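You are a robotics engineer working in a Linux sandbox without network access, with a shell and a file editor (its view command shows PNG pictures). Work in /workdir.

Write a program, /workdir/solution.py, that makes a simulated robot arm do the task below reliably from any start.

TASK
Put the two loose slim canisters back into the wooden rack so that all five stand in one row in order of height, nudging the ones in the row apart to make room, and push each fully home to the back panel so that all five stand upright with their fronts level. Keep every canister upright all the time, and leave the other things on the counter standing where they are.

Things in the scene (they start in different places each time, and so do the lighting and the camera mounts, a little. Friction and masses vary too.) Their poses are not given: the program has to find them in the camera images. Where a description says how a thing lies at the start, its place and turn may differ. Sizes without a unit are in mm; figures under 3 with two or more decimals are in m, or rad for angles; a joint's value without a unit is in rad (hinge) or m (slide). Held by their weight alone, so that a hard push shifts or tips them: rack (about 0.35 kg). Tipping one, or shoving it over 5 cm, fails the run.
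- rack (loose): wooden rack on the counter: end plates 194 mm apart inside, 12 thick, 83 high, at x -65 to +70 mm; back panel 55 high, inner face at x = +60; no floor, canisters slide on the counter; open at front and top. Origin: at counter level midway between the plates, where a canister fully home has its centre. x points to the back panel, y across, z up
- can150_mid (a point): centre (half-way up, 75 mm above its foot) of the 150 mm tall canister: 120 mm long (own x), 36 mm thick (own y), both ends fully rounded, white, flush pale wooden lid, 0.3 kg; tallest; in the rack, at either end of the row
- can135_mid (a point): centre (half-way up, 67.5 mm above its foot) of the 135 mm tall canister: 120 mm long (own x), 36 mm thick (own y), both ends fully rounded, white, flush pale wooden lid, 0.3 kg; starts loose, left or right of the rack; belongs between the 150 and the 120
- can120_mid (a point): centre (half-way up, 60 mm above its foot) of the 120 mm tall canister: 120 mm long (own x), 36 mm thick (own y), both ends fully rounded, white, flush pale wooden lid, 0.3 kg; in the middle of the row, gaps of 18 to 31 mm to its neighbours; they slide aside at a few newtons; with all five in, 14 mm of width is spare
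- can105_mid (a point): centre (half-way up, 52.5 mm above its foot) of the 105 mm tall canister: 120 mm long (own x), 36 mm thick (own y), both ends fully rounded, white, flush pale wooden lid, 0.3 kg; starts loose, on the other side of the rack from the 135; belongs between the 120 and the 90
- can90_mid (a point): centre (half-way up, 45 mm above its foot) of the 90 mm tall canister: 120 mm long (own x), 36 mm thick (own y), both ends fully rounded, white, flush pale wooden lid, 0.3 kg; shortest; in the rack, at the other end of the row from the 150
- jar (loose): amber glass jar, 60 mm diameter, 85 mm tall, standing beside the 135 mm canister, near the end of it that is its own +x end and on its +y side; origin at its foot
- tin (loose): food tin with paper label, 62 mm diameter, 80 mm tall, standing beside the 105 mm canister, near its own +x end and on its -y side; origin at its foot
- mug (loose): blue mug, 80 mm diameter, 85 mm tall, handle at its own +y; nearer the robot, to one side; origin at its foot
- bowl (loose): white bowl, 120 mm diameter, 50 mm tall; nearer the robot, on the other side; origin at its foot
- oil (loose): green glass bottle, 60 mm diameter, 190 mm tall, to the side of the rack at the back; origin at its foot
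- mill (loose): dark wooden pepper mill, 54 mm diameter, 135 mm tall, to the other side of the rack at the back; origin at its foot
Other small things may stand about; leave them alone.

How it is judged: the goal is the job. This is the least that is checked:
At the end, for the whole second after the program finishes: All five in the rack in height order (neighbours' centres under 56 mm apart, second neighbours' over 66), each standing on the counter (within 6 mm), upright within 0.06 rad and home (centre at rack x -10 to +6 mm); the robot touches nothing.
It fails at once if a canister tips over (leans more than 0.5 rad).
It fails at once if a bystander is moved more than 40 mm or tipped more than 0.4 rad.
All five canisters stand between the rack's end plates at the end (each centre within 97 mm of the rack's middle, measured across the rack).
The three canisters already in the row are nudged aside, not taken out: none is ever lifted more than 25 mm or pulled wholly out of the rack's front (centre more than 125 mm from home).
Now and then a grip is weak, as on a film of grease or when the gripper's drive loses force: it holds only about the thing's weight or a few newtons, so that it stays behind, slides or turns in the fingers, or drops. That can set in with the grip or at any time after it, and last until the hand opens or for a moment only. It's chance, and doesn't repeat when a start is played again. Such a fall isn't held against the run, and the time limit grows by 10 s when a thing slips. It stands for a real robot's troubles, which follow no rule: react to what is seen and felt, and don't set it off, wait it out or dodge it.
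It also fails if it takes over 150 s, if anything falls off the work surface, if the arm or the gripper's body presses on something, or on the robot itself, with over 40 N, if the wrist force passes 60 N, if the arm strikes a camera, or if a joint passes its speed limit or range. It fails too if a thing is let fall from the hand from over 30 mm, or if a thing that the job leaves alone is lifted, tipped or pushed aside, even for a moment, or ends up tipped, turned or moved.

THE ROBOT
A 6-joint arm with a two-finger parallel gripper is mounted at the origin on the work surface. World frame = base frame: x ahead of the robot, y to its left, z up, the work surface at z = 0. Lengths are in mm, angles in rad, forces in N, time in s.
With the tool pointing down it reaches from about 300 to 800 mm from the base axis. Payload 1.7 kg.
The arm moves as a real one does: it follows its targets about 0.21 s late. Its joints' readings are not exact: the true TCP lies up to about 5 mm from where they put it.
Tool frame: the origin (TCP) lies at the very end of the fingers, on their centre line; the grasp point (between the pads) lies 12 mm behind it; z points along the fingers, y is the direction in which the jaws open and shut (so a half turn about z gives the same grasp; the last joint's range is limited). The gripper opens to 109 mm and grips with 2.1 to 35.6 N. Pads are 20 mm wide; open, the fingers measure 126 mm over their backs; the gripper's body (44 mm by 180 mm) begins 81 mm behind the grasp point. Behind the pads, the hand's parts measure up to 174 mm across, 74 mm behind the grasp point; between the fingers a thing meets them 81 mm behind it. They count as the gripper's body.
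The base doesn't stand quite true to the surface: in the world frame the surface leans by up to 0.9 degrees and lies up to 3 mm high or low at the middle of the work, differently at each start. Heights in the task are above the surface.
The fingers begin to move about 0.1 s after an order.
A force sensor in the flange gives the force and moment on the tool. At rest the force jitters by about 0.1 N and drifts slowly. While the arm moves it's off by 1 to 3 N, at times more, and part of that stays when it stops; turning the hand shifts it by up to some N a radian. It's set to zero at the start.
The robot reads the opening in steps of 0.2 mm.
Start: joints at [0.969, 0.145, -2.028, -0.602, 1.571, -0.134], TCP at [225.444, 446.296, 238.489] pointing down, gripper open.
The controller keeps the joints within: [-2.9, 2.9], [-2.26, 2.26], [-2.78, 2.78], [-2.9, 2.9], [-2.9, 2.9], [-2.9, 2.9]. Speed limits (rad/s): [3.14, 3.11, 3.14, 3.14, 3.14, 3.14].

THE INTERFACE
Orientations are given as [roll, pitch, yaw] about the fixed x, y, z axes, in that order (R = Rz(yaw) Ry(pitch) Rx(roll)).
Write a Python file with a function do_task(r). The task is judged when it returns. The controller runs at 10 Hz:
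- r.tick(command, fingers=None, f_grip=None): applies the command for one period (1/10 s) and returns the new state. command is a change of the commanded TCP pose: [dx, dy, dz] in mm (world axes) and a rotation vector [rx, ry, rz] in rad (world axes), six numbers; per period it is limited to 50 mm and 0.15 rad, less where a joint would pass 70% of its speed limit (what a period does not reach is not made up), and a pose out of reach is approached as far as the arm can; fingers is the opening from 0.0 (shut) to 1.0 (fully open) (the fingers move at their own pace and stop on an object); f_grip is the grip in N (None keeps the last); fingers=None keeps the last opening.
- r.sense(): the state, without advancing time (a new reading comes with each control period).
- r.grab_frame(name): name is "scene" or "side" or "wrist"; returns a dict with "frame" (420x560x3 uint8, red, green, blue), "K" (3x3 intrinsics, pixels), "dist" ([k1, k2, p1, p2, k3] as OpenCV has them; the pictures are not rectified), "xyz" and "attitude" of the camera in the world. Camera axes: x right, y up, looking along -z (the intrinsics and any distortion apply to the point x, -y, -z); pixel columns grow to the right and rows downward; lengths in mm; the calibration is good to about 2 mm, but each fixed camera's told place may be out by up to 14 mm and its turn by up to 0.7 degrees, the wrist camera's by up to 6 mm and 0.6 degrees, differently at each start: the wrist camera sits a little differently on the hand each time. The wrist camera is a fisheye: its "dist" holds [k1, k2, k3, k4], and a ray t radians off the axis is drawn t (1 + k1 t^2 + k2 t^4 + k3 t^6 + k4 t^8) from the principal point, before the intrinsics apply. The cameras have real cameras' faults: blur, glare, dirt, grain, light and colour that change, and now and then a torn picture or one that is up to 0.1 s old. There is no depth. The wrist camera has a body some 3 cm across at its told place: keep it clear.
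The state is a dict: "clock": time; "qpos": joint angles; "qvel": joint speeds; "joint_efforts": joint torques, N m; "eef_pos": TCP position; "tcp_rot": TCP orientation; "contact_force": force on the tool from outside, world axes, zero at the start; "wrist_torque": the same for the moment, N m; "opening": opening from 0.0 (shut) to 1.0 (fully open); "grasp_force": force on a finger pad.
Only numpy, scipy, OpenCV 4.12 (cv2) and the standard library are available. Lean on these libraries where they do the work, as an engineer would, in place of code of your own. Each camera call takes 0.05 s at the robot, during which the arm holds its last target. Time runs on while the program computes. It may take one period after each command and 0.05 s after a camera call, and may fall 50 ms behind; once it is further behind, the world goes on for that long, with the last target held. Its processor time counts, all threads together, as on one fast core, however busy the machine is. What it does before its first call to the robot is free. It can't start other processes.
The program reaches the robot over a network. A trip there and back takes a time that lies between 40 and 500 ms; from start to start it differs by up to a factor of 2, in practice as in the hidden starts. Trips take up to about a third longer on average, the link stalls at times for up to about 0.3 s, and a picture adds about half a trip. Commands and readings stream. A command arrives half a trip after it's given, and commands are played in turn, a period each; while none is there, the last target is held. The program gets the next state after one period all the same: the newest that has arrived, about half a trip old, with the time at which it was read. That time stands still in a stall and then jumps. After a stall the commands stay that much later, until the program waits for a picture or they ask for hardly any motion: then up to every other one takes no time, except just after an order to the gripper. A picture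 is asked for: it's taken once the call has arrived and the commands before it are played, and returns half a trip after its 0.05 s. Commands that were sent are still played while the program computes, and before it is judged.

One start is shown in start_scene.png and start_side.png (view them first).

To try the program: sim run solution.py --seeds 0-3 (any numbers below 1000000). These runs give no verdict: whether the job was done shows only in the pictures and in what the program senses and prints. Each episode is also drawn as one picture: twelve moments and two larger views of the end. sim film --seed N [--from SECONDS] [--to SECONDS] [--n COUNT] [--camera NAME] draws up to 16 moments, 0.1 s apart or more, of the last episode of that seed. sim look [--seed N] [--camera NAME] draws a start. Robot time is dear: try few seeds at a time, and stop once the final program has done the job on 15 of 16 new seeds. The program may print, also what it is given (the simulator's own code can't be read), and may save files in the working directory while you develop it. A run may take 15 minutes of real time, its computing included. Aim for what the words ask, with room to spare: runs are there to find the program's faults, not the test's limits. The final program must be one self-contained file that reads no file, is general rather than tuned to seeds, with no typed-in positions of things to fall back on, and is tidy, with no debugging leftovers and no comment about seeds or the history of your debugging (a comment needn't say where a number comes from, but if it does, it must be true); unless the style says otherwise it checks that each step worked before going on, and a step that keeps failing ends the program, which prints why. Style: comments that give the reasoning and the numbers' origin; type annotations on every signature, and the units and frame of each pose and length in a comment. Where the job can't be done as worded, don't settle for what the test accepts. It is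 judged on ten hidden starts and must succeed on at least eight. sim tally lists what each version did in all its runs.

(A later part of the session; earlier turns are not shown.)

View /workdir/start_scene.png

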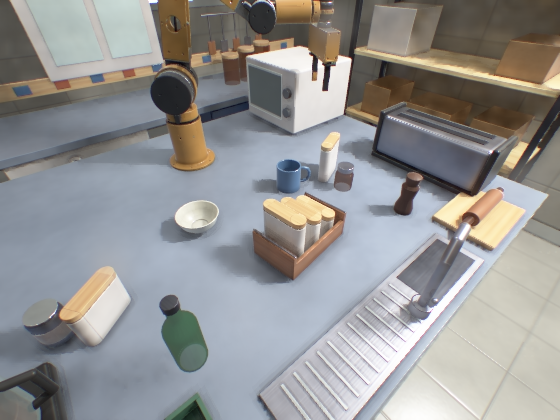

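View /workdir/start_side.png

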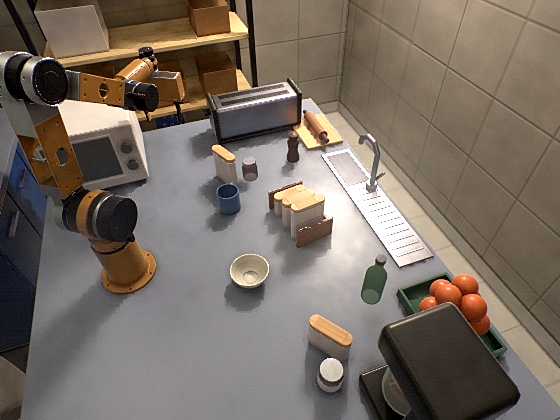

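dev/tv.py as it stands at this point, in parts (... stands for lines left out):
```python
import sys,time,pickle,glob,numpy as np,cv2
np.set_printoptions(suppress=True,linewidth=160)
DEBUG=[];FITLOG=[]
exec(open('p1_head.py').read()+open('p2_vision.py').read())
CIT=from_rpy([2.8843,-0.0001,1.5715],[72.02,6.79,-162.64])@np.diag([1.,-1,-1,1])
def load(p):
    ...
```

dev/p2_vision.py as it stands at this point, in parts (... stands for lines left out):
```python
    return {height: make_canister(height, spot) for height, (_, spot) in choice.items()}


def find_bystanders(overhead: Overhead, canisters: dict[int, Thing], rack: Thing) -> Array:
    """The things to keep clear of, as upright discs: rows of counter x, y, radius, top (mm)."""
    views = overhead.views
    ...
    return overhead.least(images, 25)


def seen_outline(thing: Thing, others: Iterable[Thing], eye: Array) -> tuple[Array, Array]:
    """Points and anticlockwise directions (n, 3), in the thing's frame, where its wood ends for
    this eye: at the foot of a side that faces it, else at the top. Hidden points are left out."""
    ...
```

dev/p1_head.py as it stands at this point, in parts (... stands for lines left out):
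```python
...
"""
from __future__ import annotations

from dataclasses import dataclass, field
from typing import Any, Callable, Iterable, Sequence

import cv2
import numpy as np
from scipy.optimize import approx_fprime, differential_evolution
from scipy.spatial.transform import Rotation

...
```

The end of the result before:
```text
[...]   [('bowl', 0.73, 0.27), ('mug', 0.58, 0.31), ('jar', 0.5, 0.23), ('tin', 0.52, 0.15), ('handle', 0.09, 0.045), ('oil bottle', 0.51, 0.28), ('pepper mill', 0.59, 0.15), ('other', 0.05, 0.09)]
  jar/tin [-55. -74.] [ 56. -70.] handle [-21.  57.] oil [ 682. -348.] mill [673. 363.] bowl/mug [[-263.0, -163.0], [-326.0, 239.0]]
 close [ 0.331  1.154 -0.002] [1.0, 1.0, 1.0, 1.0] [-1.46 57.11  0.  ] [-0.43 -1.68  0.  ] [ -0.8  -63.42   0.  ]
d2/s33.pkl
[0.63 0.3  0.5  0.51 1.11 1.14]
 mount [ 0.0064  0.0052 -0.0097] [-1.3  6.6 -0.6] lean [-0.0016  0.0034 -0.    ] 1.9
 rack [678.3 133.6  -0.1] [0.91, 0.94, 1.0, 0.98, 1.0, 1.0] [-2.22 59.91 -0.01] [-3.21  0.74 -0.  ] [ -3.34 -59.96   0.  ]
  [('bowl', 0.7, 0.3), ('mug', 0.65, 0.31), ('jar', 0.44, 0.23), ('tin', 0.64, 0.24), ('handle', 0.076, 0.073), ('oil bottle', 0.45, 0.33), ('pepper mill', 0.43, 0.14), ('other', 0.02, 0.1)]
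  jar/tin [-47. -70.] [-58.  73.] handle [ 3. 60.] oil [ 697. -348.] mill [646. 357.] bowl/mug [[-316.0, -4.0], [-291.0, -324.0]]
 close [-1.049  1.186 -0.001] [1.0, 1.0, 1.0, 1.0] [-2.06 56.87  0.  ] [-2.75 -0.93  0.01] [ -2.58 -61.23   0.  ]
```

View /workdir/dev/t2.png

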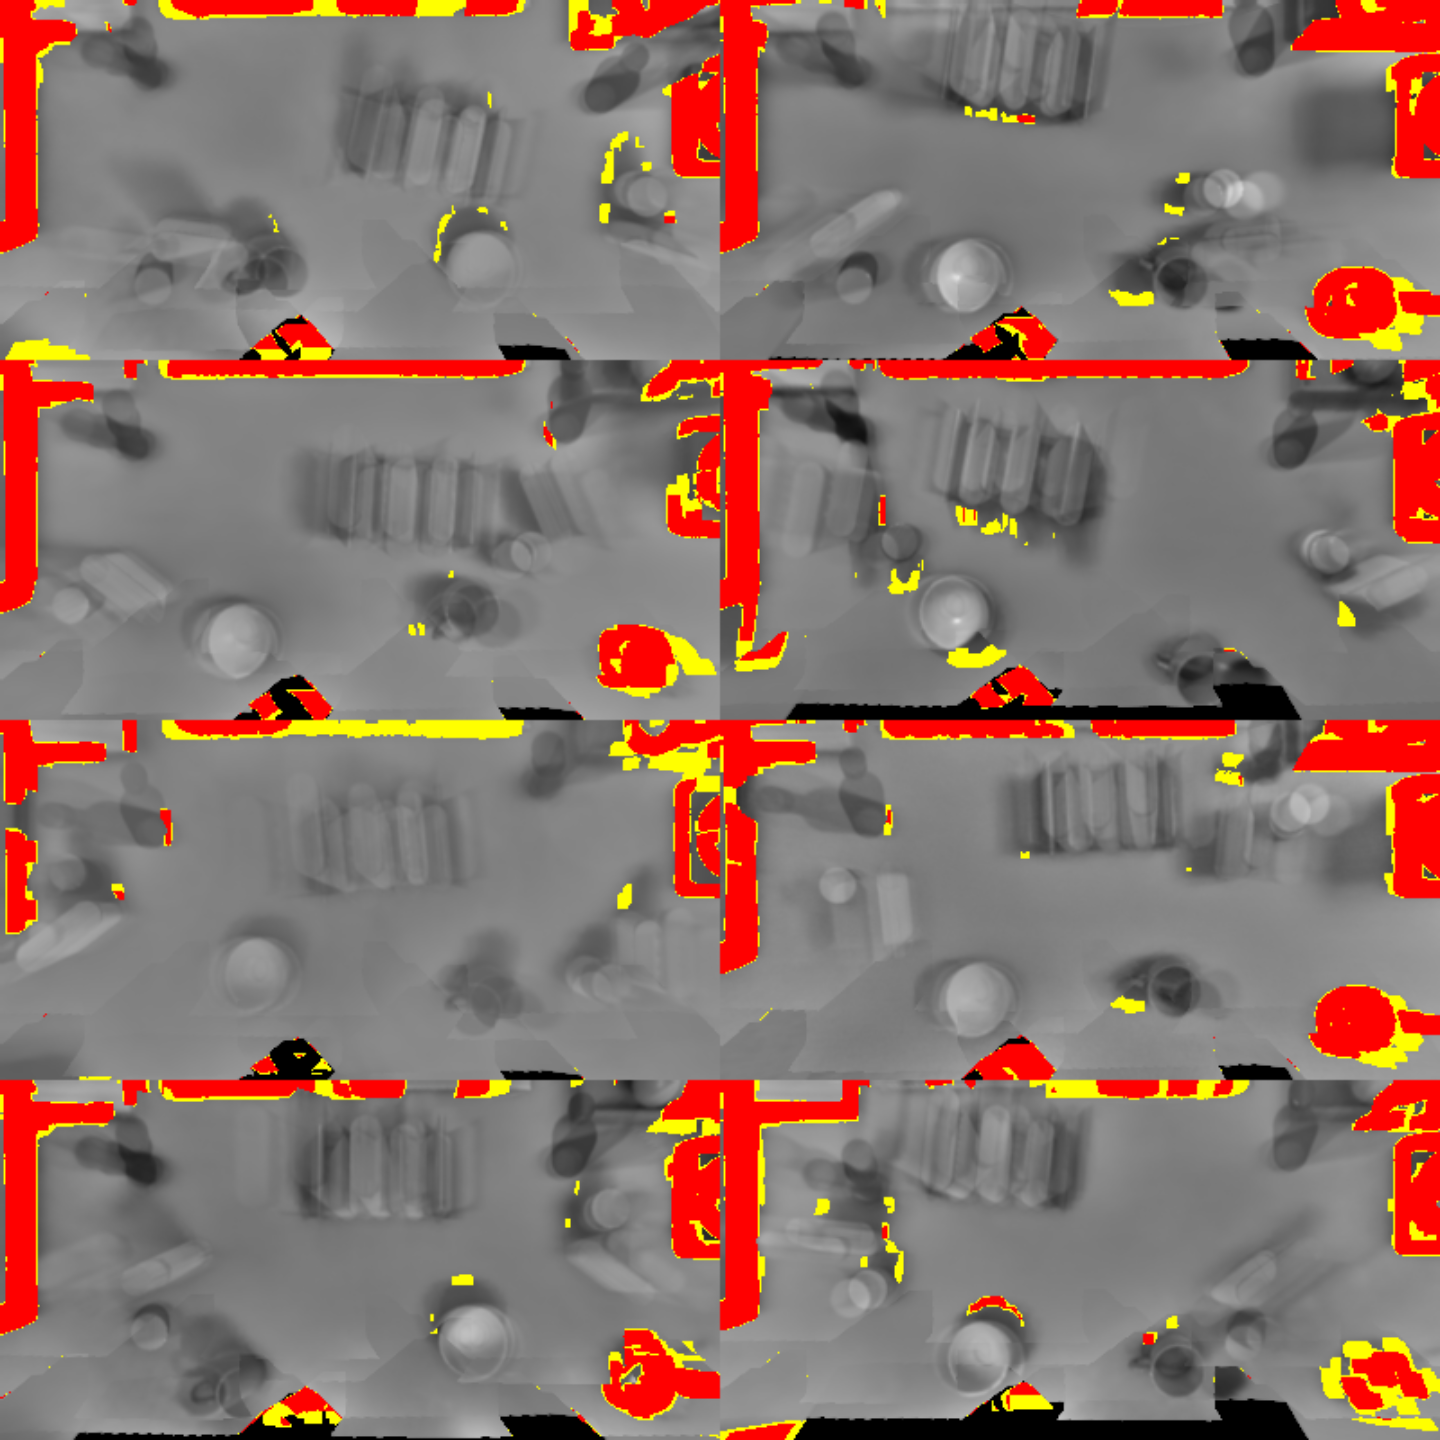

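```bash
cd /workdir/dev; python3 - <<'E'
s=open('p2_vision.py').read()
a=s.index('def find_bystanders'); b=s.index('def seen_outline(')
s=s[:a]+'''def height_map(things: Iterable[Thing]) -> Array:
    """Per cell, the top (mm) of whichever of `things` stands there; 0 on bare counter."""
    tops = np.zeros(GRID.shape[:2], np.uint8)
    for thing in things:
        local = turn(GRID - thing.spot[:2], -thing.spot[2])
        for x, y, half_x, half_y, radius, top in thing.solids:
            tops[box_distance(local - [x, y], half_x, half_y) <= radius + CELL / 2] = top
    return tops


def find_bystanders(overhead: Overhead, canisters: dict[int, Thing], rack: Thing) -> Array:
    """Height map (mm) of the six listed bystanders. Each has to score half of the least that it
    was seen to score in poor light."""
    empty = height_map([rack, *canisters.values()]) == 0
    tops = np.zeros(GRID.shape[:2], np.uint8)

    def paint(centre: Array, radius: float, top: int) -> None:
        np.maximum(tops, top, out=tops, where=distance_map(centre) <= radius + CELL / 2)

    def take(name: str, scores: Array, least: float, allowed: Array, radius: float,
             top: int) -> Array:
        room = cv2.distanceTransform((empty & (tops == 0)).astype(np.uint8), cv2.DIST_L2, 5) * CELL
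        cell = best_cell(scores, allowed & (room > radius - 10))
        DEBUG.append((name, round(float(scores[cell]), 2)))
        if scores[cell] < least:
            raise StepFailed(f"cannot find the {name}, so no way round it is safe")
        paint(GRID[cell], radius, top)
        return GRID[cell]

    nearer = GRID[..., 0] < rack.spot[0]
    take("bowl", overhead.rim_scores(60, 50), 0.28, nearer, 60, 50)
    mug = take("mug", overhead.rim_scores(39, 85), 0.25, nearer, 40, 85)
    take("jar", overhead.rim_scores(28, 85), 0.15, distance_map(canisters[135].spot) < 125, 30, 85)
    take("tin", overhead.rim_scores(30, 80), 0.2, distance_map(canisters[105].spot) < 125, 31, 80)

    # The handle is a narrow blue streak just outside the mug, whose own smear is broad.
    # Every streak that could be it is kept clear of.
    tints = [view.tint() for view in overhead.views]
    blue = overhead.mean([tint[..., 2] - tint[..., 0] for tint in tints], 68)
    streaks = cv2.GaussianBlur(cv2.morphologyEx(blue, cv2.MORPH_TOPHAT, np.ones((7, 7))), (0, 0), 2)
    ring = abs(distance_map(mug) - 58) < CELL / 2
    for handle in GRID[ring & (streaks >= 0.6 * streaks[ring].max())]:
        paint(handle, 14, 80)

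    # Bottle and mill stand on opposite sides, which tells them from green and brown fittings.
    green = overhead.column_scores([2 * t[..., 1] - t[..., 0] - t[..., 2] for t in tints])
    brown = overhead.column_scores([(t[..., 0] - t[..., 1]) * (view.darkness > -1)
                                    for t, view in zip(tints, overhead.views)])
    sides = [IN_REACH & (side * (GRID[..., 1] - rack.spot[1]) > 130) for side in (1, -1)]
    oil_side, mill_side = max(sides, sides[::-1],
                              key=lambda pair: green[pair[0]].max() + brown[pair[1]].max())
    paint(take("oil bottle", green, 0.14, oil_side, 33, 150), 22, 190)  # body, then neck
    take("pepper mill", brown, 0.1, mill_side, 30, 135)
    return tops


def find_strays(overhead: Overhead, known: Array) -> Array:
    """Cells (a boolean map) with something unlisted on them: where every good view has edges
    that are sharper than a shadow's and that the height map `known` does not explain."""
    cells, tops = GRID[::2, ::2][known[::2, ::2] > 0], known[::2, ::2][known[::2, ::2] > 0]
    volume = np.vstack([np.column_stack([cells, tops * share]) for share in np.linspace(0, 1, 12)])
    images = []
    for view, eye in zip(overhead.views, overhead.eyes):
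        logs = np.log(view.colour + 15)
        dx, dy = (cv2.Sobel(logs, -1, *order, scale=0.125) for order in ((1, 0), (0, 1)))
        edges = np.sqrt(dx * dx + dy * dy).max(2)
        explained = np.zeros(edges.shape, np.uint8)
        columns, rows = np.round(view.project(eye, volume)).astype(int).T
        explained[rows.clip(0, edges.shape[0] - 1), columns.clip(0, edges.shape[1] - 1)] = 1
        edges[cv2.dilate(explained, np.ones((15, 15))) > 0] = 0
        images.append(cv2.dilate(edges, np.ones((9, 9))))
    strays = (overhead.least(images, 25) > 0.09).astype(np.uint8)
    return cv2.morphologyEx(strays, cv2.MORPH_OPEN, np.ones((6, 6))) > 0


'''+s[b:]
open('p2_vision.py','w').write(s)
E
cat > p3_plan.py <<'E'


# ------------------------------------------------------------------------------------ planning

MARGIN = 14.0  # mm kept beside things: 3 for the map, 5 for the arm cutting corners, 6 to spare
HEADROOM = 12.0  # mm kept above things
CARRY_LIFT = 8.0  # mm above the counter, whose height is known to about 3
STRAY_TOP = 100  # mm; an unlisted thing's height is not measured, and is taken to be this
LOW_TCP = 74.0  # mm: the lowest TCP that still keeps the hand 10 above the tallest canister
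MOUTH_X = -78.0  # rack x of the TCP at which open fingers are still 7 in front of the row
LANE_X = -142.0  # rack x of a canister's centre at which its nose is a margin clear of the rack
YAW_ARM = 200.0  # mm of travel that a turn of 1 rad counts as

Part = tuple[Array, float, float]  # points (n, 2), the radius about them, and the underside's z


def hand_parts(behind: float, tcp_z: float) -> list[Part]:
    """The half-open fingers and the hand's body, for a TCP `behind` the frame's origin (mm)."""
    return [(np.linspace((-behind, -26), (-behind, 26), 4), 14, tcp_z),
            (np.linspace((-behind, -72), (-behind, 72), 7), 28, tcp_z + HAND_ABOVE_TCP)]


@dataclass
class Grip:
    """How a loose canister is held."""
    yaw: float  # of the hand at the pick, counter frame
    behind: float  # mm from the canister's centre back to the TCP
    tcp_z: float  # mm above the canister's foot

    def parts(self) -> list[Part]:
        """Canister and hand, in the canister's frame."""
        canister = (np.linspace((-HALF_FLAT, 0), (HALF_FLAT, 0), 7), RADIUS, 0.0)
        return [canister, *hand_parts(self.behind, self.tcp_z)]

    def poses(self, spots: Array, lifts: Array | float) -> Array:
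        """The poses that hold the canister at `spots` (..., 3), `lifts` mm above the counter."""
        xy = spots[..., :2] + turn(np.array([-self.behind, 0.0]), spots[..., 2])
        return np.stack([xy[..., 0], xy[..., 1], self.tcp_z + lifts + 0 * spots[..., 2],
                         spots[..., 2]], -1)


class Obstacles:
    """A height map (mm) that tells how high something has to be raised to clear it."""

    def __init__(self, *maps: Array) -> None:
        self.tops = np.max(maps, 0).astype(np.uint8)
        self.swollen: dict[int, Array] = {}

    def lift(self, spots: Array, parts: Sequence[Part], margin: float) -> Array:
        """Per spot (..., 3), the rise (mm) that `parts` need over all within `margin` of them."""
        needed = np.zeros(spots.shape[:-1])
        for points, radius, underside in parts:
            size = 2 * round((radius + margin) / CELL) + 1
            if size not in self.swollen:
                self.swollen[size] = cv2.dilate(
                    self.tops, cv2.getStructuringElement(cv2.MORPH_ELLIPSE, (size, size)))
            xy = spots[..., None, :2] + turn(points, spots[..., None, 2])
            cells = np.round((xy - GRID[0, 0]) / CELL).astype(int).clip(0, np.array(GRID.shape[:2]) - 1)
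            top = self.swollen[size][cells[..., 0], cells[..., 1]].max(-1)
            needed = np.maximum(needed, np.where(top > 0, top + (HEADROOM - underside), 0))
        return needed


def path_lengths(path: Array) -> Array:
    """Lengths (mm) of the steps between spots or poses (..., n, 3 or 4), turns included."""
    steps = np.diff(path, axis=-2)
    return np.hypot(np.linalg.norm(steps[..., :-1], axis=-1), steps[..., -1] * YAW_ARM)


def choose_grip(height: int, spot: Array, gap: Array, at_pick: Obstacles,
                at_gap: Obstacles) -> Grip:
    """The best grip with room at both ends of the carry; `gap` is the canister's home spot.
    Best is central, where weight cannot turn it, and deep, so that a slip stays in the fingers.
    A grip further back sets the canister deeper in the rack, if something stands in front."""
    near = nearest_yaw(spot[2], gap[2])
    # The last joint stands at the bearing less the yaw, and is kept 0.2 rad inside its range.
    yaws = [yaw for yaw in (near, near - np.copysign(np.pi, near - gap[2]))
            if abs(np.arctan2(spot[1], spot[0]) - yaw) < 2.7]
    for margin, behind, tcp_z, yaw in product((MARGIN, 9, 5), (0, 16, 30),
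                                              (LOW_TCP, 88, height - 22, height - 12), yaws):
        grip = Grip(yaw, behind, tcp_z)
        # The canister already stands clear at the pick, so only the hand needs room there.
        if max(at_pick.lift(np.append(spot[:2], yaw), grip.parts()[1:], margin),
               at_gap.lift(spot_in(gap, MOUTH_X + behind), grip.parts(), margin)) <= 4:
            return grip
    raise StepFailed(f"there is no room to pick up the {height} mm canister and set it in its gap")


def plan_route(start: Array, end: Array, grip: Grip, obstacles: Obstacles) -> Array:
    """Spots (n, 3) of a smooth, short route between two spots that stays low where it can."""
    def routes(bends: Array, count: int) -> Array:
        """The straight route, pulled aside at three knots by each column of `bends` (9, m)."""
        basis = CubicSpline(np.linspace(0, 1, 5), np.eye(5)[:, 1:4], bc_type="natural")
        return (np.linspace(start, end, count)
                + basis(np.linspace(0, 1, count)) @ bends.T.reshape(-1, 3, 3))

    def costs(bends: Array) -> Array:
        spots = routes(bends, 50)
        lifts = obstacles.lift(spots, grip.parts(), MARGIN + 2)
        near = obstacles.lift(spots, grip.parts(), 2 * MARGIN) > CARRY_LIFT
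        # The turn is kept from the route's outer end, where the hand could swing into a fitting.
        tcp = grip.poses(spots, 0.0)
        span = abs(tcp[..., 1]) + 90 * abs(np.cos(tcp[..., 3]))
        astray = (np.maximum(abs(np.hypot(tcp[..., 0], tcp[..., 1]) - 560) - 225, 0)
                  + np.maximum(340 - spots[..., 0], 0)
                  + np.maximum(span - np.maximum(span[:, :1], 450), 0))
        rates = 1 + np.maximum(lifts - CARRY_LIFT, 0) / 4 + 1.5 * near + 2 * astray
        return np.sum(path_lengths(spots) * (rates[:, 1:] + rates[:, :-1]) / 2, 1)

    best = differential_evolution(costs, [(-200, 200), (-200, 200), (-1.2, 1.2)] * 3, x0=np.zeros(9),
                                  popsize=8, maxiter=70, tol=0.002, recombination=0.9, rng=0,
                                  vectorized=True, updating="deferred", polish=False)
    return routes(best.x[:, None], 200)[0]


def ramped(route: Array, lifts: Array) -> Array:
    """The lowest lifts (mm) along a route that are nowhere below `lifts` nor steeper than 2:1."""
    along = np.append(0, np.cumsum(path_lengths(route)))
    return np.maximum(np.max(lifts - 2 * abs(along[:, None] - along), 1), CARRY_LIFT)
E
cat > p4_motion.py <<'E'


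# -------------------------------------------------------------------------------------- motion

PERIOD = 0.1  # s
TRAVEL_Z = 208.0  # mm: the fingertips clear the tallest bystander, the bottle, by 18
FAST, CARRY, APPROACH, CONTACT = 420.0, 230.0, 140.0, 55.0  # top speeds, mm/s
ACCELERATION = 900.0  # mm/s^2: a tenth of g, which neither sways the arm nor shifts a load
WORK_OPENING = 52.0  # mm: 8 either side of a canister, and room beside it in the row
FIRM_GRIP = 25.0  # N
LIGHT_GRIP = 5.0  # N: just holds a canister, and lets it slide before it presses on the counter
BUMP = 14.0  # N: well above the sensor's error in motion (6 seen) and the few N that a push takes


class Arm:
    """The robot, moved in the counter frame with its fingers pointing down."""

    def __init__(self, robot: Any) -> None:
        self.robot = robot
        self.calibration = Calibration()
        frame = robot.grab_frame("wrist")
        self.state = robot.sense()
        self.target = self.reported()  # world, 4x4: the sum of the commands so far
        self.camera_in_tool = np.linalg.inv(self.target) @ View.camera_in_world(frame)
        self.first_view = View(frame, self.camera_in_tool, self.opening)

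    def reported(self) -> Array:
        """The tool frame in the world (4x4), as last read."""
        return from_rpy(self.state["tcp_rot"], self.state["eef_pos"])

    @property
    def opening(self) -> float:
        """Between the pads, mm."""
        return self.state["opening"] * MAX_OPENING

    @property
    def pose(self) -> Array:
        """The commanded pose."""
        tool = np.linalg.inv(self.calibration.counter) @ self.target
        yaw = np.arctan2(tool[1, 0], tool[0, 0])
        bearing = np.arctan2(tool[1, 3], tool[0, 3])  # the last joint keeps the yaw within pi of it
        return np.append(tool[:3, 3], bearing + (yaw - bearing + np.pi) % (2 * np.pi) - np.pi)

    def wait(self, periods: int) -> None:
        for _ in range(periods):
            self.state = self.robot.tick(np.zeros(6))

    def set_fingers(self, opening: float | None, force: float | None = None) -> None:
        """Order an opening (mm) and a grip (N), without waiting for them."""
        share = None if opening is None else opening / MAX_OPENING
        self.state = self.robot.tick(np.zeros(6), fingers=share, f_grip=force)

    def wait_until(self, done: Callable[[], bool], complaint: str) -> None:
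        for _ in range(25):  # 2.5 s outlasts a slow link, a stall and the fingers' travel
            if done():
                return
            self.wait(1)
        raise StepFailed(complaint)

    def follow(self, path: Array, speed: float,
               watch: Callable[[], None] | None = None) -> None:
        """Move through poses (n, 4), from rest to rest; `watch` may raise to stop the move."""
        path = np.vstack([self.pose, path])
        along = np.append(0, np.cumsum(path_lengths(path) + 1e-9))
        # Half a cosine wave: its peak speed is pi/2 L/T and its peak acceleration pi^2/2 L/T^2.
        duration = max(np.pi / 2 * along[-1] / speed, np.pi * np.sqrt(along[-1] / 2 / ACCELERATION))
        phases = np.linspace(0, np.pi, int(np.ceil(duration / PERIOD)) + 1)[1:]
        # A period's turn is limited to 0.15 rad, which at YAW_ARM is 300 mm/s.
        rest_force = self.state["contact_force"]
        for distance in along[-1] * (1 - np.cos(phases)) / 2:
            self.step(np.array([np.interp(distance, along, column) for column in path.T]))
            if np.linalg.norm(self.state["contact_force"] - rest_force) > BUMP:
                self.give_way()
                raise StepFailed("the hand ran into something")
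            if watch:
                watch()

    def step(self, pose: Array) -> None:
        """Command a pose, in as many periods as the controller's limits ask for."""
        self.command(self.calibration.counter @ from_rpy((np.pi, 0, pose[3]), pose[:3]))

    def command(self, target: Array) -> None:
        """Command a tool frame (world, 4x4), in as many periods as the controller's limits ask."""
        shift = target[:3, 3] - self.target[:3, 3]
        spin = Rotation.from_matrix(target[:3, :3] @ self.target[:3, :3].T).as_rotvec()
        periods = 1 + int(max(np.linalg.norm(shift) / 49, np.linalg.norm(spin) / 0.148))
        for _ in range(periods):
            self.state = self.robot.tick(np.append(shift, spin) / periods)
        self.target = target

    def give_way(self) -> None:
        """Take back the commands that run ahead of where the arm was last read to be."""
        self.command(self.reported())

    def move(self, spot: Array, z: float, speed: float,
             watch: Callable[[], None] | None = None) -> None:
        """Move the TCP straight to height z (mm) above a spot."""
        self.follow(np.array([spot[0], spot[1], z, spot[2]]), speed, watch)

    def move_z(self, z: float, speed: float, watch: Callable[[], None] | None = None) -> None:
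        """Move the TCP straight up or down to height z (mm)."""
        self.move(self.pose[[0, 1, 3]], z, speed, watch)

    def travel(self, spot: Array, z: float = TRAVEL_Z) -> None:
        """Rise clear of everything, then cross to height z (mm) above a spot."""
        if self.pose[2] < TRAVEL_Z - 1:
            self.move_z(TRAVEL_Z, FAST)
        turning = abs(spot[2] - self.pose[3]) * YAW_ARM
        length = max(path_lengths(np.array([self.pose, [*spot[:2], z, spot[2]]]))[0], 1e-9)
        # The controller turns the hand at 1.5 rad/s at most.
        self.move(spot, z, min(FAST, 1.4 * YAW_ARM * length / max(turning, 1e-9)))

    def look(self) -> View:
        """A wrist picture, once the arm has come to rest."""
        self.wait(5)  # it follows 0.21 s late, and takes as long again to settle
        frame = self.robot.grab_frame("wrist")
        self.state = self.robot.sense()
        return View(frame, self.camera_in_tool, self.opening)

    def take_bearings(self) -> None:
        """With the arm at rest, reckon anew from where it is, dropping any commands cut short."""
        self.wait(1)
        self.target = self.reported()

    def holds(self) -> bool:
        """Whether the fingers are firmly shut on something as thick as a canister."""
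        return abs(self.opening - 2 * RADIUS) < 3 and self.state["grasp_force"] > FIRM_GRIP / 2

    def check_hold(self) -> None:
        if not self.holds():
            raise StepFailed(f"the grip gave way (opening {self.opening:.0f} mm, "
                             f"{self.state['grasp_force']:.0f} N)")

    def grip(self) -> None:
        self.set_fingers(0, FIRM_GRIP)
        self.wait_until(self.holds, "the fingers did not get a firm hold")

    def release(self) -> None:
        self.set_fingers(WORK_OPENING, FIRM_GRIP)
        self.wait_until(lambda: self.opening > WORK_OPENING - 8, "the fingers did not open")


# ----------------------------------------------------------------------------------------- job

# Poses spread over the arm's reach, in a zigzag and fanned out, so that the views differ enough
# to fix heights and the camera's mount. From 270 mm up the fisheye sees some 400 mm all round.
SURVEY = ((460, 290, 270, 0.5), (540, 100, 270, 0.1), (420, -100, 270, -0.1), (500, -290, 270, -0.5))
GOOD_SUPPORT = 0.55  # a right fit finds 0.7 or more of an outline, a wrong one well under half
END_Y = RACK_HALF_WIDTH - RADIUS - 0.5  # rack y of an outer canister, just off its plate
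LEVEL = 2.0  # mm short of the back panel that counts as home: twice what the camera can tell
TRIES = 4  # of any one step
TIME_LIMIT = 150.0  # s


class Job:
    """What is known of the scene, and the steps that change it."""

    def __init__(self, robot: Any) -> None:
        self.arm = Arm(robot)
        self.calibration = self.arm.calibration
        self.set_down_z: float | None = None  # TCP z at which a held canister stands; else None
        self.survey()
        # +1 if the row's tall end is at the rack's +y, else -1.
        self.tall_side = np.sign(self.in_rack(150)[1])

    # ---- seeing

    def survey(self) -> None:
        """Find everything and calibrate; if anything is unclear, look again from other poses."""
        views = [self.arm.first_view]
        for shift, poses in ((0, SURVEY), (40, SURVEY[::-1])):
            for x, y, z, yaw in poses:
                self.arm.travel(np.array([x - shift, y, yaw]), z)
                views.append(self.arm.look())
            try:
                self.read_scene(views)
                self.arm.take_bearings()
                return
            except StepFailed as failure:
                print(f"survey: {failure}")
                self.calibration.mount, self.calibration.counter = np.eye(4), np.eye(4)
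        raise StepFailed("the survey failed twice")

    def read_scene(self, views: Sequence[View]) -> None:
        """Set the calibration, the canisters, the rack and the obstacle maps from survey views."""
        calibration = self.calibration
        row = find_row(Overhead(views, calibration))
        fit(views, list(row.values()), row.values(), calibration, (9, 4), calibrate=True)
        self.rack = find_rack(views, row, calibration)
        self.canisters = row | find_loose(Overhead(views, calibration), self.rack)
        fit(views, self.things, self.things, calibration, (6, 3, 2), calibrate=True)
        if min(thing.support for thing in self.things) < GOOD_SUPPORT:
            raise StepFailed("the rack and the five canisters were not all found")
        overhead = Overhead(views, calibration)
        self.bystanders = find_bystanders(overhead, self.canisters, self.rack)
        known = np.maximum(self.bystanders, height_map(self.things))
        self.strays = find_strays(overhead, known) * STRAY_TOP

    @property
    def things(self) -> list[Thing]:
        return [self.rack, *self.canisters.values()]

    def in_rack(self, height: int) -> Array:
        """A canister's spot in the rack frame."""
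        return relative(self.canisters[height].spot, self.rack.spot)

    def measure(self, heights: Sequence[int], with_rack: bool) -> None:
        """Measure canisters from where the hand is. One that is not where it was left, say after
        a slip, is searched for."""
        wanted = [self.canisters[height] for height in heights] + [self.rack] * with_rack
        expected = [thing.spot for thing in wanted]
        for _ in range(3):
            view = self.arm.look()
            for thing, spot in zip(wanted, expected):
                thing.spot = spot
            fit([view], wanted, self.things, self.calibration, (7, 3, 2))
            for height in heights:
                if self.canisters[height].support < GOOD_SUPPORT:
                    self.search(view, height)
                    fit([view], wanted, self.things, self.calibration, (7, 3, 2))
            if min(thing.support for thing in wanted) >= GOOD_SUPPORT:
                return
        for thing, spot in zip(wanted, expected):
            thing.spot = spot
        raise StepFailed(f"cannot make out the canisters of {list(heights)} mm where they should be")

    def search(self, view: View, height: int) -> None:
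        """Put a canister where the best lid of its height is that no other canister accounts for."""
        canister = self.canisters[height]
        others = height_map(other for other in self.canisters.values()
                            if other is not canister and other.support >= GOOD_SUPPORT)
        free = cv2.dilate(others, np.ones((5, 5))) == 0
        scores = Overhead([view], self.calibration).lid_scores(height, ANY_YAW, 1.0)
        canister.spot = best_spot(scores, ANY_YAW, free & (distance_map(canister.spot) < 200))[1]

    def look_at_row(self) -> None:
        """Measure the rack and what is in it, from where the camera sees past the lids to the
        back panel and past the fingers to the fronts."""
        self.arm.set_fingers(WORK_OPENING)
        self.arm.travel(spot_in(self.rack.spot, -47))
        self.measure([height for height in HEIGHTS if height in IN_ROW or self.in_gap(height)], True)

    # ---- where things belong

    def gap(self, height: int) -> Array:
        """A loose canister's home spot: midway between the front ends of its two neighbours."""
        fronts = [self.in_rack(height + step) for step in (15, -15)]
        return spot_in(self.rack.spot, 0, np.mean([y - HALF_FLAT * yaw for _, y, yaw in fronts]))

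    def in_gap(self, height: int, least_x: float = MOUTH_X - 15) -> bool:
        """Whether a loose canister stands in line with its gap, beyond rack x `least_x` (mm)."""
        x, y, yaw = relative(self.canisters[height].spot, self.gap(height))
        return least_x < x < 20 and abs(y) < 10 and abs(yaw) < 0.2

    def surroundings(self, without: int) -> Array:
        """Height map (mm) of the bystanders and of any other canister that is still loose."""
        return np.maximum(self.bystanders, height_map(
            self.canisters[height] for height in LOOSE if height != without and not self.in_gap(height)))

    # ---- steps

    def slide(self, height: int, stops: Sequence[float]) -> None:
        """Hold a canister of the row by its top 22 mm, above its lower neighbour and the plates,
        and slide it along the back panel through rack y `stops` (mm)."""
        arm, canister, tcp_z = self.arm, self.canisters[height], height - 22.0
        arm.travel(spot_in(self.rack.spot, *self.in_rack(height)[:2]))
        arm.move_z(tcp_z, APPROACH)
        self.set_down_z = tcp_z
        arm.grip()
        arm.move_z(tcp_z + 2, CONTACT)  # takes its weight, so that it neither drags nor digs in
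        try:
            for y in stops:
                arm.move(spot_in(self.rack.spot, -0.5, y), tcp_z + 2, CONTACT, arm.check_hold)
        finally:
            canister.spot = arm.pose[[0, 1, 3]]
        self.put_down()

    def slide_tallest(self) -> None:
        self.slide(150, [self.tall_side * END_Y])

    def slide_middle(self) -> None:
        """Shove the shortest to its plate with the middle canister, then centre that one."""
        self.canisters[90].spot = spot_in(self.rack.spot, self.in_rack(90)[0], -self.tall_side * END_Y)
        self.slide(120, [-self.tall_side * (END_Y - 2 * RADIUS), 0.0])

    def put_down(self) -> None:
        """Stand the held canister on the counter and let go."""
        self.arm.set_fingers(None, LIGHT_GRIP)
        self.arm.move_z(self.set_down_z, CONTACT)
        self.arm.wait(2)  # the fingers obey sooner than the arm does
        self.set_down_z = None
        self.arm.release()

    def insert(self, height: int) -> None:
        """Fetch a loose canister, stand it in the mouth of its gap and push it home."""
        arm, canister, gap = self.arm, self.canisters[height], self.gap(height)
        around = self.surroundings(height)
        rack = height_map([self.rack] + [self.canisters[other] for other in HEIGHTS if other != height
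                                         and (other in IN_ROW or self.in_gap(other))])
        beside_row, everything = Obstacles(around), Obstacles(around, rack, self.strays)

        def best_grip() -> Grip:
            in_lane = self.in_gap(height, LANE_X - 5)
            return choose_grip(height, canister.spot, gap,
                               beside_row if in_lane else Obstacles(around, rack), beside_row)

        # Hovering a little further back puts the whole lid in view, ahead of the fingers.
        arm.travel(spot_in(np.append(canister.spot[:2], best_grip().yaw), -35))
        self.measure([height], False)
        grip = best_grip()
        start = np.append(canister.spot[:2], grip.yaw)
        in_lane = self.in_gap(height, LANE_X - 5) and abs(grip.yaw - gap[2]) < 1
        route = start[None] if in_lane else plan_route(start, spot_in(gap, LANE_X), grip, everything)
        lane = np.linspace(route[-1], spot_in(gap, MOUTH_X + grip.behind), 30)
        lifts = ramped(np.vstack([route, lane]), np.concatenate([
            (beside_row if in_lane else everything).lift(route, grip.parts(), MARGIN),
            beside_row.lift(lane, grip.parts(), MARGIN)]))
        poses = grip.poses(np.vstack([route, lane]), lifts)
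        LOG("plan", height, grip, lifts.max(), path_lengths(poses).sum(), route=poses, tops=everything.tops)

        self.pick(grip.poses(start, 0.0))
        try:
            self.carry(poses[:len(route)], grip, CARRY)
            if lifts[len(route) - 1] <= CARRY_LIFT:
                self.check_seat(height, grip)
            self.carry(poses[len(route):], grip, APPROACH / 2)
        finally:
            canister.spot = spot_in(arm.pose[[0, 1, 3]], grip.behind)
        self.put_down()
        self.push_home(height, straddling=True)

    def pick(self, pose: Array) -> None:
        """Grip at a pose, lift a little, and make sure by the weight that the canister came too."""
        arm = self.arm
        arm.travel(pose[[0, 1, 3]])
        arm.move_z(pose[2], APPROACH)
        arm.wait(5)
        unloaded = arm.state["contact_force"][2]
        self.set_down_z = pose[2]
        arm.grip()
        arm.move_z(pose[2] + CARRY_LIFT, CONTACT)
        arm.wait_until(lambda: unloaded - arm.state["contact_force"][2] > 1.5,  # half its weight
                       "the canister stayed behind")

    def carry(self, poses: Array, grip: Grip, speed: float) -> None:
        """Follow poses with a canister. If the grip weakens above an obstacle, go on to where it
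        can be set down."""
        def watch() -> None:
            if self.arm.opening < RADIUS or self.arm.pose[2] < grip.tcp_z + CARRY_LIFT + 1:
                self.arm.check_hold()

        self.arm.follow(poses, speed, watch)

    def check_seat(self, height: int, grip: Grip) -> None:
        """Make sure by a picture that the canister has not slid or turned in the fingers."""
        spot = spot_in(self.arm.pose[[0, 1, 3]], grip.behind)
        held = make_canister(height + CARRY_LIFT, spot)
        fit([self.arm.look()], [held], [], self.calibration, (9, 4, 2))
        LOG("seat", relative(held.spot, spot), held.support, FITLOG[-1][1])
        if held.support < GOOD_SUPPORT or np.linalg.norm(relative(held.spot, spot)[:2]) > 5:
            raise StepFailed("the canister has shifted in the fingers")

    def push_stroke(self, height: int) -> tuple[Array, Array, float | None]:
        """Where the TCP starts and ends (spots) to push a canister home, and the lowest z (mm) with
        room for the hand: a low push cannot tip it. None if there is no room."""
        x, y, yaw = self.in_rack(height)
        reach = HALF_LENGTH + FINGER_HALF_WIDTH
        y_home = relative(self.gap(height), self.rack.spot)[1] if height in LOOSE else y
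        start = spot_in(self.rack.spot, x - reach - 9, y - HALF_FLAT * yaw)
        end = spot_in(self.rack.spot, -reach, y_home if x < -20 else y - HALF_FLAT * yaw)
        rise = Obstacles(self.surroundings(height)).lift(np.linspace(start, end, 12),
                                                         hand_parts(0, LOW_TCP), 6).max()
        return start, end, LOW_TCP + rise if LOW_TCP + rise < height - 6 else None

    def push_home(self, height: int, straddling: bool = False) -> None:
        """Push a canister to the back panel with the shut fingers. If the open fingers are still
        `straddling` it, they just slide off its front end."""
        arm = self.arm
        start, end, tcp_z = self.push_stroke(height)
        if tcp_z is None:
            raise StepFailed(f"there is no room to push the {height} mm canister home")
        if straddling:
            arm.move_z(max(tcp_z, arm.pose[2]), APPROACH)
            arm.move(start, arm.pose[2], CARRY)
            arm.wait(2)  # the fingers obey sooner than the arm does
            arm.set_fingers(0, LIGHT_GRIP)
            arm.wait_until(lambda: arm.opening < 10, "the fingers did not shut")
        else:
            arm.set_fingers(0, LIGHT_GRIP)
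            arm.travel(start)
        arm.move_z(tcp_z, APPROACH)
        try:
            arm.move(end, tcp_z, CONTACT)
        finally:
            pushed_to = relative(arm.pose[[0, 1, 3]], self.rack.spot)
            self.canisters[height].spot = spot_in(
                self.rack.spot, pushed_to[0] + HALF_LENGTH + FINGER_HALF_WIDTH, pushed_to[1])
        arm.wait(2)  # lets the arm finish the stroke
        arm.move(spot_in(end, -8), tcp_z, APPROACH)

    def recover(self) -> None:
        """After a failed step, leave any held canister standing and get the hand free."""
        if self.set_down_z is not None and self.arm.opening > RADIUS:
            self.put_down()
        self.set_down_z = None
        self.arm.move_z(TRAVEL_Z, APPROACH)

    def next_step(self) -> tuple[str, Callable[[], None]] | None:
        """What the row, as last seen, needs next; None if it is finished."""
        loose = [height for height in LOOSE if not self.in_gap(height)]
        if len(loose) == len(LOOSE):
            y = {height: self.in_rack(height)[1] * self.tall_side for height in IN_ROW}
            # Within 2.5 mm of their places they still leave each gap wider than a canister.
            if y[150] < END_Y - 2.5:
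                return "slide the 150 aside", self.slide_tallest
            if y[90] > 2.5 - END_Y or abs(y[120]) > 2.5:
                return "slide the 120 and the 90 aside", self.slide_middle
        for height in LOOSE:
            if height not in loose and self.in_rack(height)[0] < -20:
                return f"push the {height} home", partial(self.push_home, height)
        if loose:
            # The one nearer the rack's front goes first, as it may be in the other's way.
            front = spot_in(self.rack.spot, LANE_X)
            height = min(loose, key=lambda h: np.linalg.norm(self.canisters[h].spot[:2] - front[:2]))
            return f"put the {height} in", partial(self.insert, height)
        for height in sorted(HEIGHTS, key=lambda h: self.in_rack(h)[0]):
            if (self.in_rack(height)[0] < -LEVEL and self.push_stroke(height)[2] is not None
                    and self.arm.state["clock"] < TIME_LIMIT - 12):  # a push and a look take 9 s
                return f"push the {height} home", partial(self.push_home, height)
        return None

    def run(self) -> None:
        """Look, do what the row needs, and look again, until it needs nothing."""
        tries: Counter[str] = Counter()
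        self.look_at_row()
        while (step := self.next_step()) is not None:
            name, action = step
            tries[name] += 1
            if tries[name] > TRIES:
                raise StepFailed(f"'{name}' did not work in {TRIES} tries")
            print(f"{self.arm.state['clock']:5.1f} s: {name}")
            try:
                action()
            except StepFailed as failure:
                print(f"{self.arm.state['clock']:5.1f} s: {failure}")
                self.recover()
            self.look_at_row()
        row = {height: self.in_rack(height) for height in HEIGHTS}
        print(f"{self.arm.state['clock']:5.1f} s: finished; rack x, y in mm: "
              + ", ".join(f"{height}: {x:.1f}, {y:.1f}" for height, (x, y, _) in row.items()))


def do_task(r: Any) -> None:
    """Do the job, or print why it had to be given up."""
    try:
        Job(r).run()
    except StepFailed as failure:
        print(f"Giving up: {failure}")
E
python3 - <<'E'
s=open('/workdir/dev/p1_head.py').read()
s=s.replace("from dataclasses import dataclass, field\n","from collections import Counter\nfrom dataclasses import dataclass, field\nfrom functools import partial\nfrom itertools import product\n").replace("from scipy.optimize","from scipy.interpolate import CubicSpline\nfrom scipy.optimize")
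open('/workdir/dev/p1_head.py','w').write(s)
E
cat > tplan.py <<'E'
import sys,time,pickle,glob,numpy as np,cv2
np.set_printoptions(suppress=True,linewidth=160)
DEBUG=[];FITLOG=[]
exec(''.join(open(f).read() for f in ('p1_head.py','p2_vision.py','p3_plan.py','p4_motion.py')))
CIT=from_rpy([2.8843,-0.0001,1.5715],[72.02,6.79,-162.64])@np.diag([1.,-1,-1,1])
def show(tops,poses,grip):
    im=cv2.resize(np.dstack([tops]*3).astype(np.uint8),None,fx=2,fy=2,interpolation=0)
    for p in poses[::8]:
        c=spot_in(p[[0,1,3]],grip.behind); l=p[2]-grip.tcp_z
        a,b=[(((spot_in(c,x)[:2]-GRID[0,0])/CELL*2)[::-1]).astype(int).tolist() for x in(-60,60)]
        cv2.line(im,a,b,(0,255,0) if l<9 else (0,255,255) if l<65 else (0,0,255),1)
    return im[::-1,::-1]
class Stop(Exception):pass
ims=[]
def LOG(*a,**k):
    print(*a); ims.append(show(k['tops'],k['route'],a[2])); raise Stop
class FA:
    def travel(s,*a):pass
if __name__=='__main__':
  for p in sorted(glob.glob('d2/*')):
    views=[View(f,CIT,s['opening']*109) for f,s in pickle.load(open(p,'rb'))]
    j=Job.__new__(Job); j.calibration=Calibration(); DEBUG.clear(); t=time.process_time(); j.read_scene(views[:4]); print(p,time.process_time()-t,DEBUG)
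    j.arm=FA(); j.measure=lambda *a:None; side=np.sign(j.in_rack(150)[1])
    for h,y in((150,78.5),(120,0),(90,-78.5)): j.canisters[h].spot=spot_in(j.rack.spot,0,side*y)
    for h in LOOSE:
        t=time.process_time()
        try: j.insert(h)
        except Stop: pass
        print(round(time.process_time()-t,2))
    ims[-2:]=[np.maximum(*ims[-2:])]
  cv2.imwrite('t.png',np.vstack([np.hstack(ims[i:i+2]) for i in range(0,8,2)]))
E
python3 tplan.py
```

View /workdir/dev/t.png

```text
d2/s11.pkl 4.746589965 [('bowl', 0.56), ('mug', 0.62), ('jar', 0.48), ('tin', 0.54), ('oil bottle', 0.52), ('pepper mill', 0.45)]
plan 135 Grip(yaw=np.float64(-1.7092816493696898), behind=0, tcp_z=74.0) 8.0 573.6611752050609
1.59
plan 105 Grip(yaw=np.float64(1.2475588412765024), behind=0, tcp_z=74.0) 62.0 694.7813984848979
1.73
d2/s12.pkl 4.914638329000001 [('bowl', 0.85), ('mug', 0.72), ('jar', 0.55), ('tin', 0.82), ('oil bottle', 0.48), ('pepper mill', 0.44)]
plan 135 Grip(yaw=np.float64(-0.9770770370365118), behind=0, tcp_z=74.0) 8.0 346.7894792805172
0.99
plan 105 Grip(yaw=np.float64(-1.4690505832099947), behind=0, tcp_z=74.0) 97.0 773.4408140950211
1.61
d2/s16.pkl 5.144333497999998 [('bowl', 0.8), ('mug', 0.69), ('jar', 0.3), ('tin', 0.7), ('oil bottle', 0.45), ('pepper mill', 0.57)]
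plan 135 Grip(yaw=np.float64(0.9123188594789196), behind=0, tcp_z=74.0) 8.0 533.6195162441204
1.72
plan 105 Grip(yaw=np.float64(0.4093627142605072), behind=0, tcp_z=74.0) 102.0 499.70869734477003
1.75
d2/s21.pkl 4.609640892999998 [('bowl', 0.82), ('mug', 0.51), ('jar', 0.47), ('tin', 0.51), ('oil bottle', 0.47), ('pepper mill', 0.54)]
plan 135 Grip(yaw=np.float64(-0.19200806437306506), behind=0, tcp_z=74.0) 97.0 881.7503886024199
1.57
plan 105 Grip(yaw=np.float64(-1.13382673505657), behind=0, tcp_z=74.0) 62.0 868.6641706829397
1.47
d2/s26.pkl 4.767255184 [('bowl', 0.63), ('mug', 0.55), ('jar', 0.44), ('tin', 0.42), ('oil bottle', 0.29), ('pepper mill', 0.21)]
plan 135 Grip(yaw=np.float64(-0.9229781931301836), behind=0, tcp_z=74.0) 8.0 814.1416672322543
1.55
plan 105 Grip(yaw=np.float64(0.02926383756355655), behind=0, tcp_z=74.0) 8.0 560.956809086037
1.56
d2/s30.pkl 4.727932091000007 [('bowl', 0.81), ('mug', 0.71), ('jar', 0.37), ('tin', 0.8), ('oil bottle', 0.39), ('pepper mill', 0.44)]
plan 135 Grip(yaw=np.float64(0.11035270180414414), behind=0, tcp_z=74.0) 8.0 469.07101492301086
1.51
plan 105 Grip(yaw=np.float64(-0.10661978993524723), behind=0, tcp_z=74.0) 8.0 390.69458902770003
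1.83
d2/s31.pkl 4.477243889 [('bowl', 0.73), ('mug', 0.58), ('jar', 0.5), ('tin', 0.52), ('oil bottle', 0.51), ('pepper mill', 0.59)]
plan 135 Grip(yaw=np.float64(-1.1606955556317535), behind=0, tcp_z=74.0) 8.0 454.1398190015972
1.41
plan 105 Grip(yaw=np.float64(0.9334528020767996), behind=0, tcp_z=74.0) 8.0 549.6062529732105
1.38
d2/s33.pkl 4.068924772000003 [('bowl', 0.7), ('mug', 0.65), ('jar', 0.44), ('tin', 0.64), ('oil bottle', 0.45), ('pepper mill', 0.43)]
plan 135 Grip(yaw=np.float64(-0.9229348316966977), behind=0, tcp_z=74.0) 8.0 570.3199494398467
1.3
plan 105 Grip(yaw=np.float64(-1.663583470925262), behind=0, tcp_z=74.0) 8.0 517.4093603070232
1.25
```

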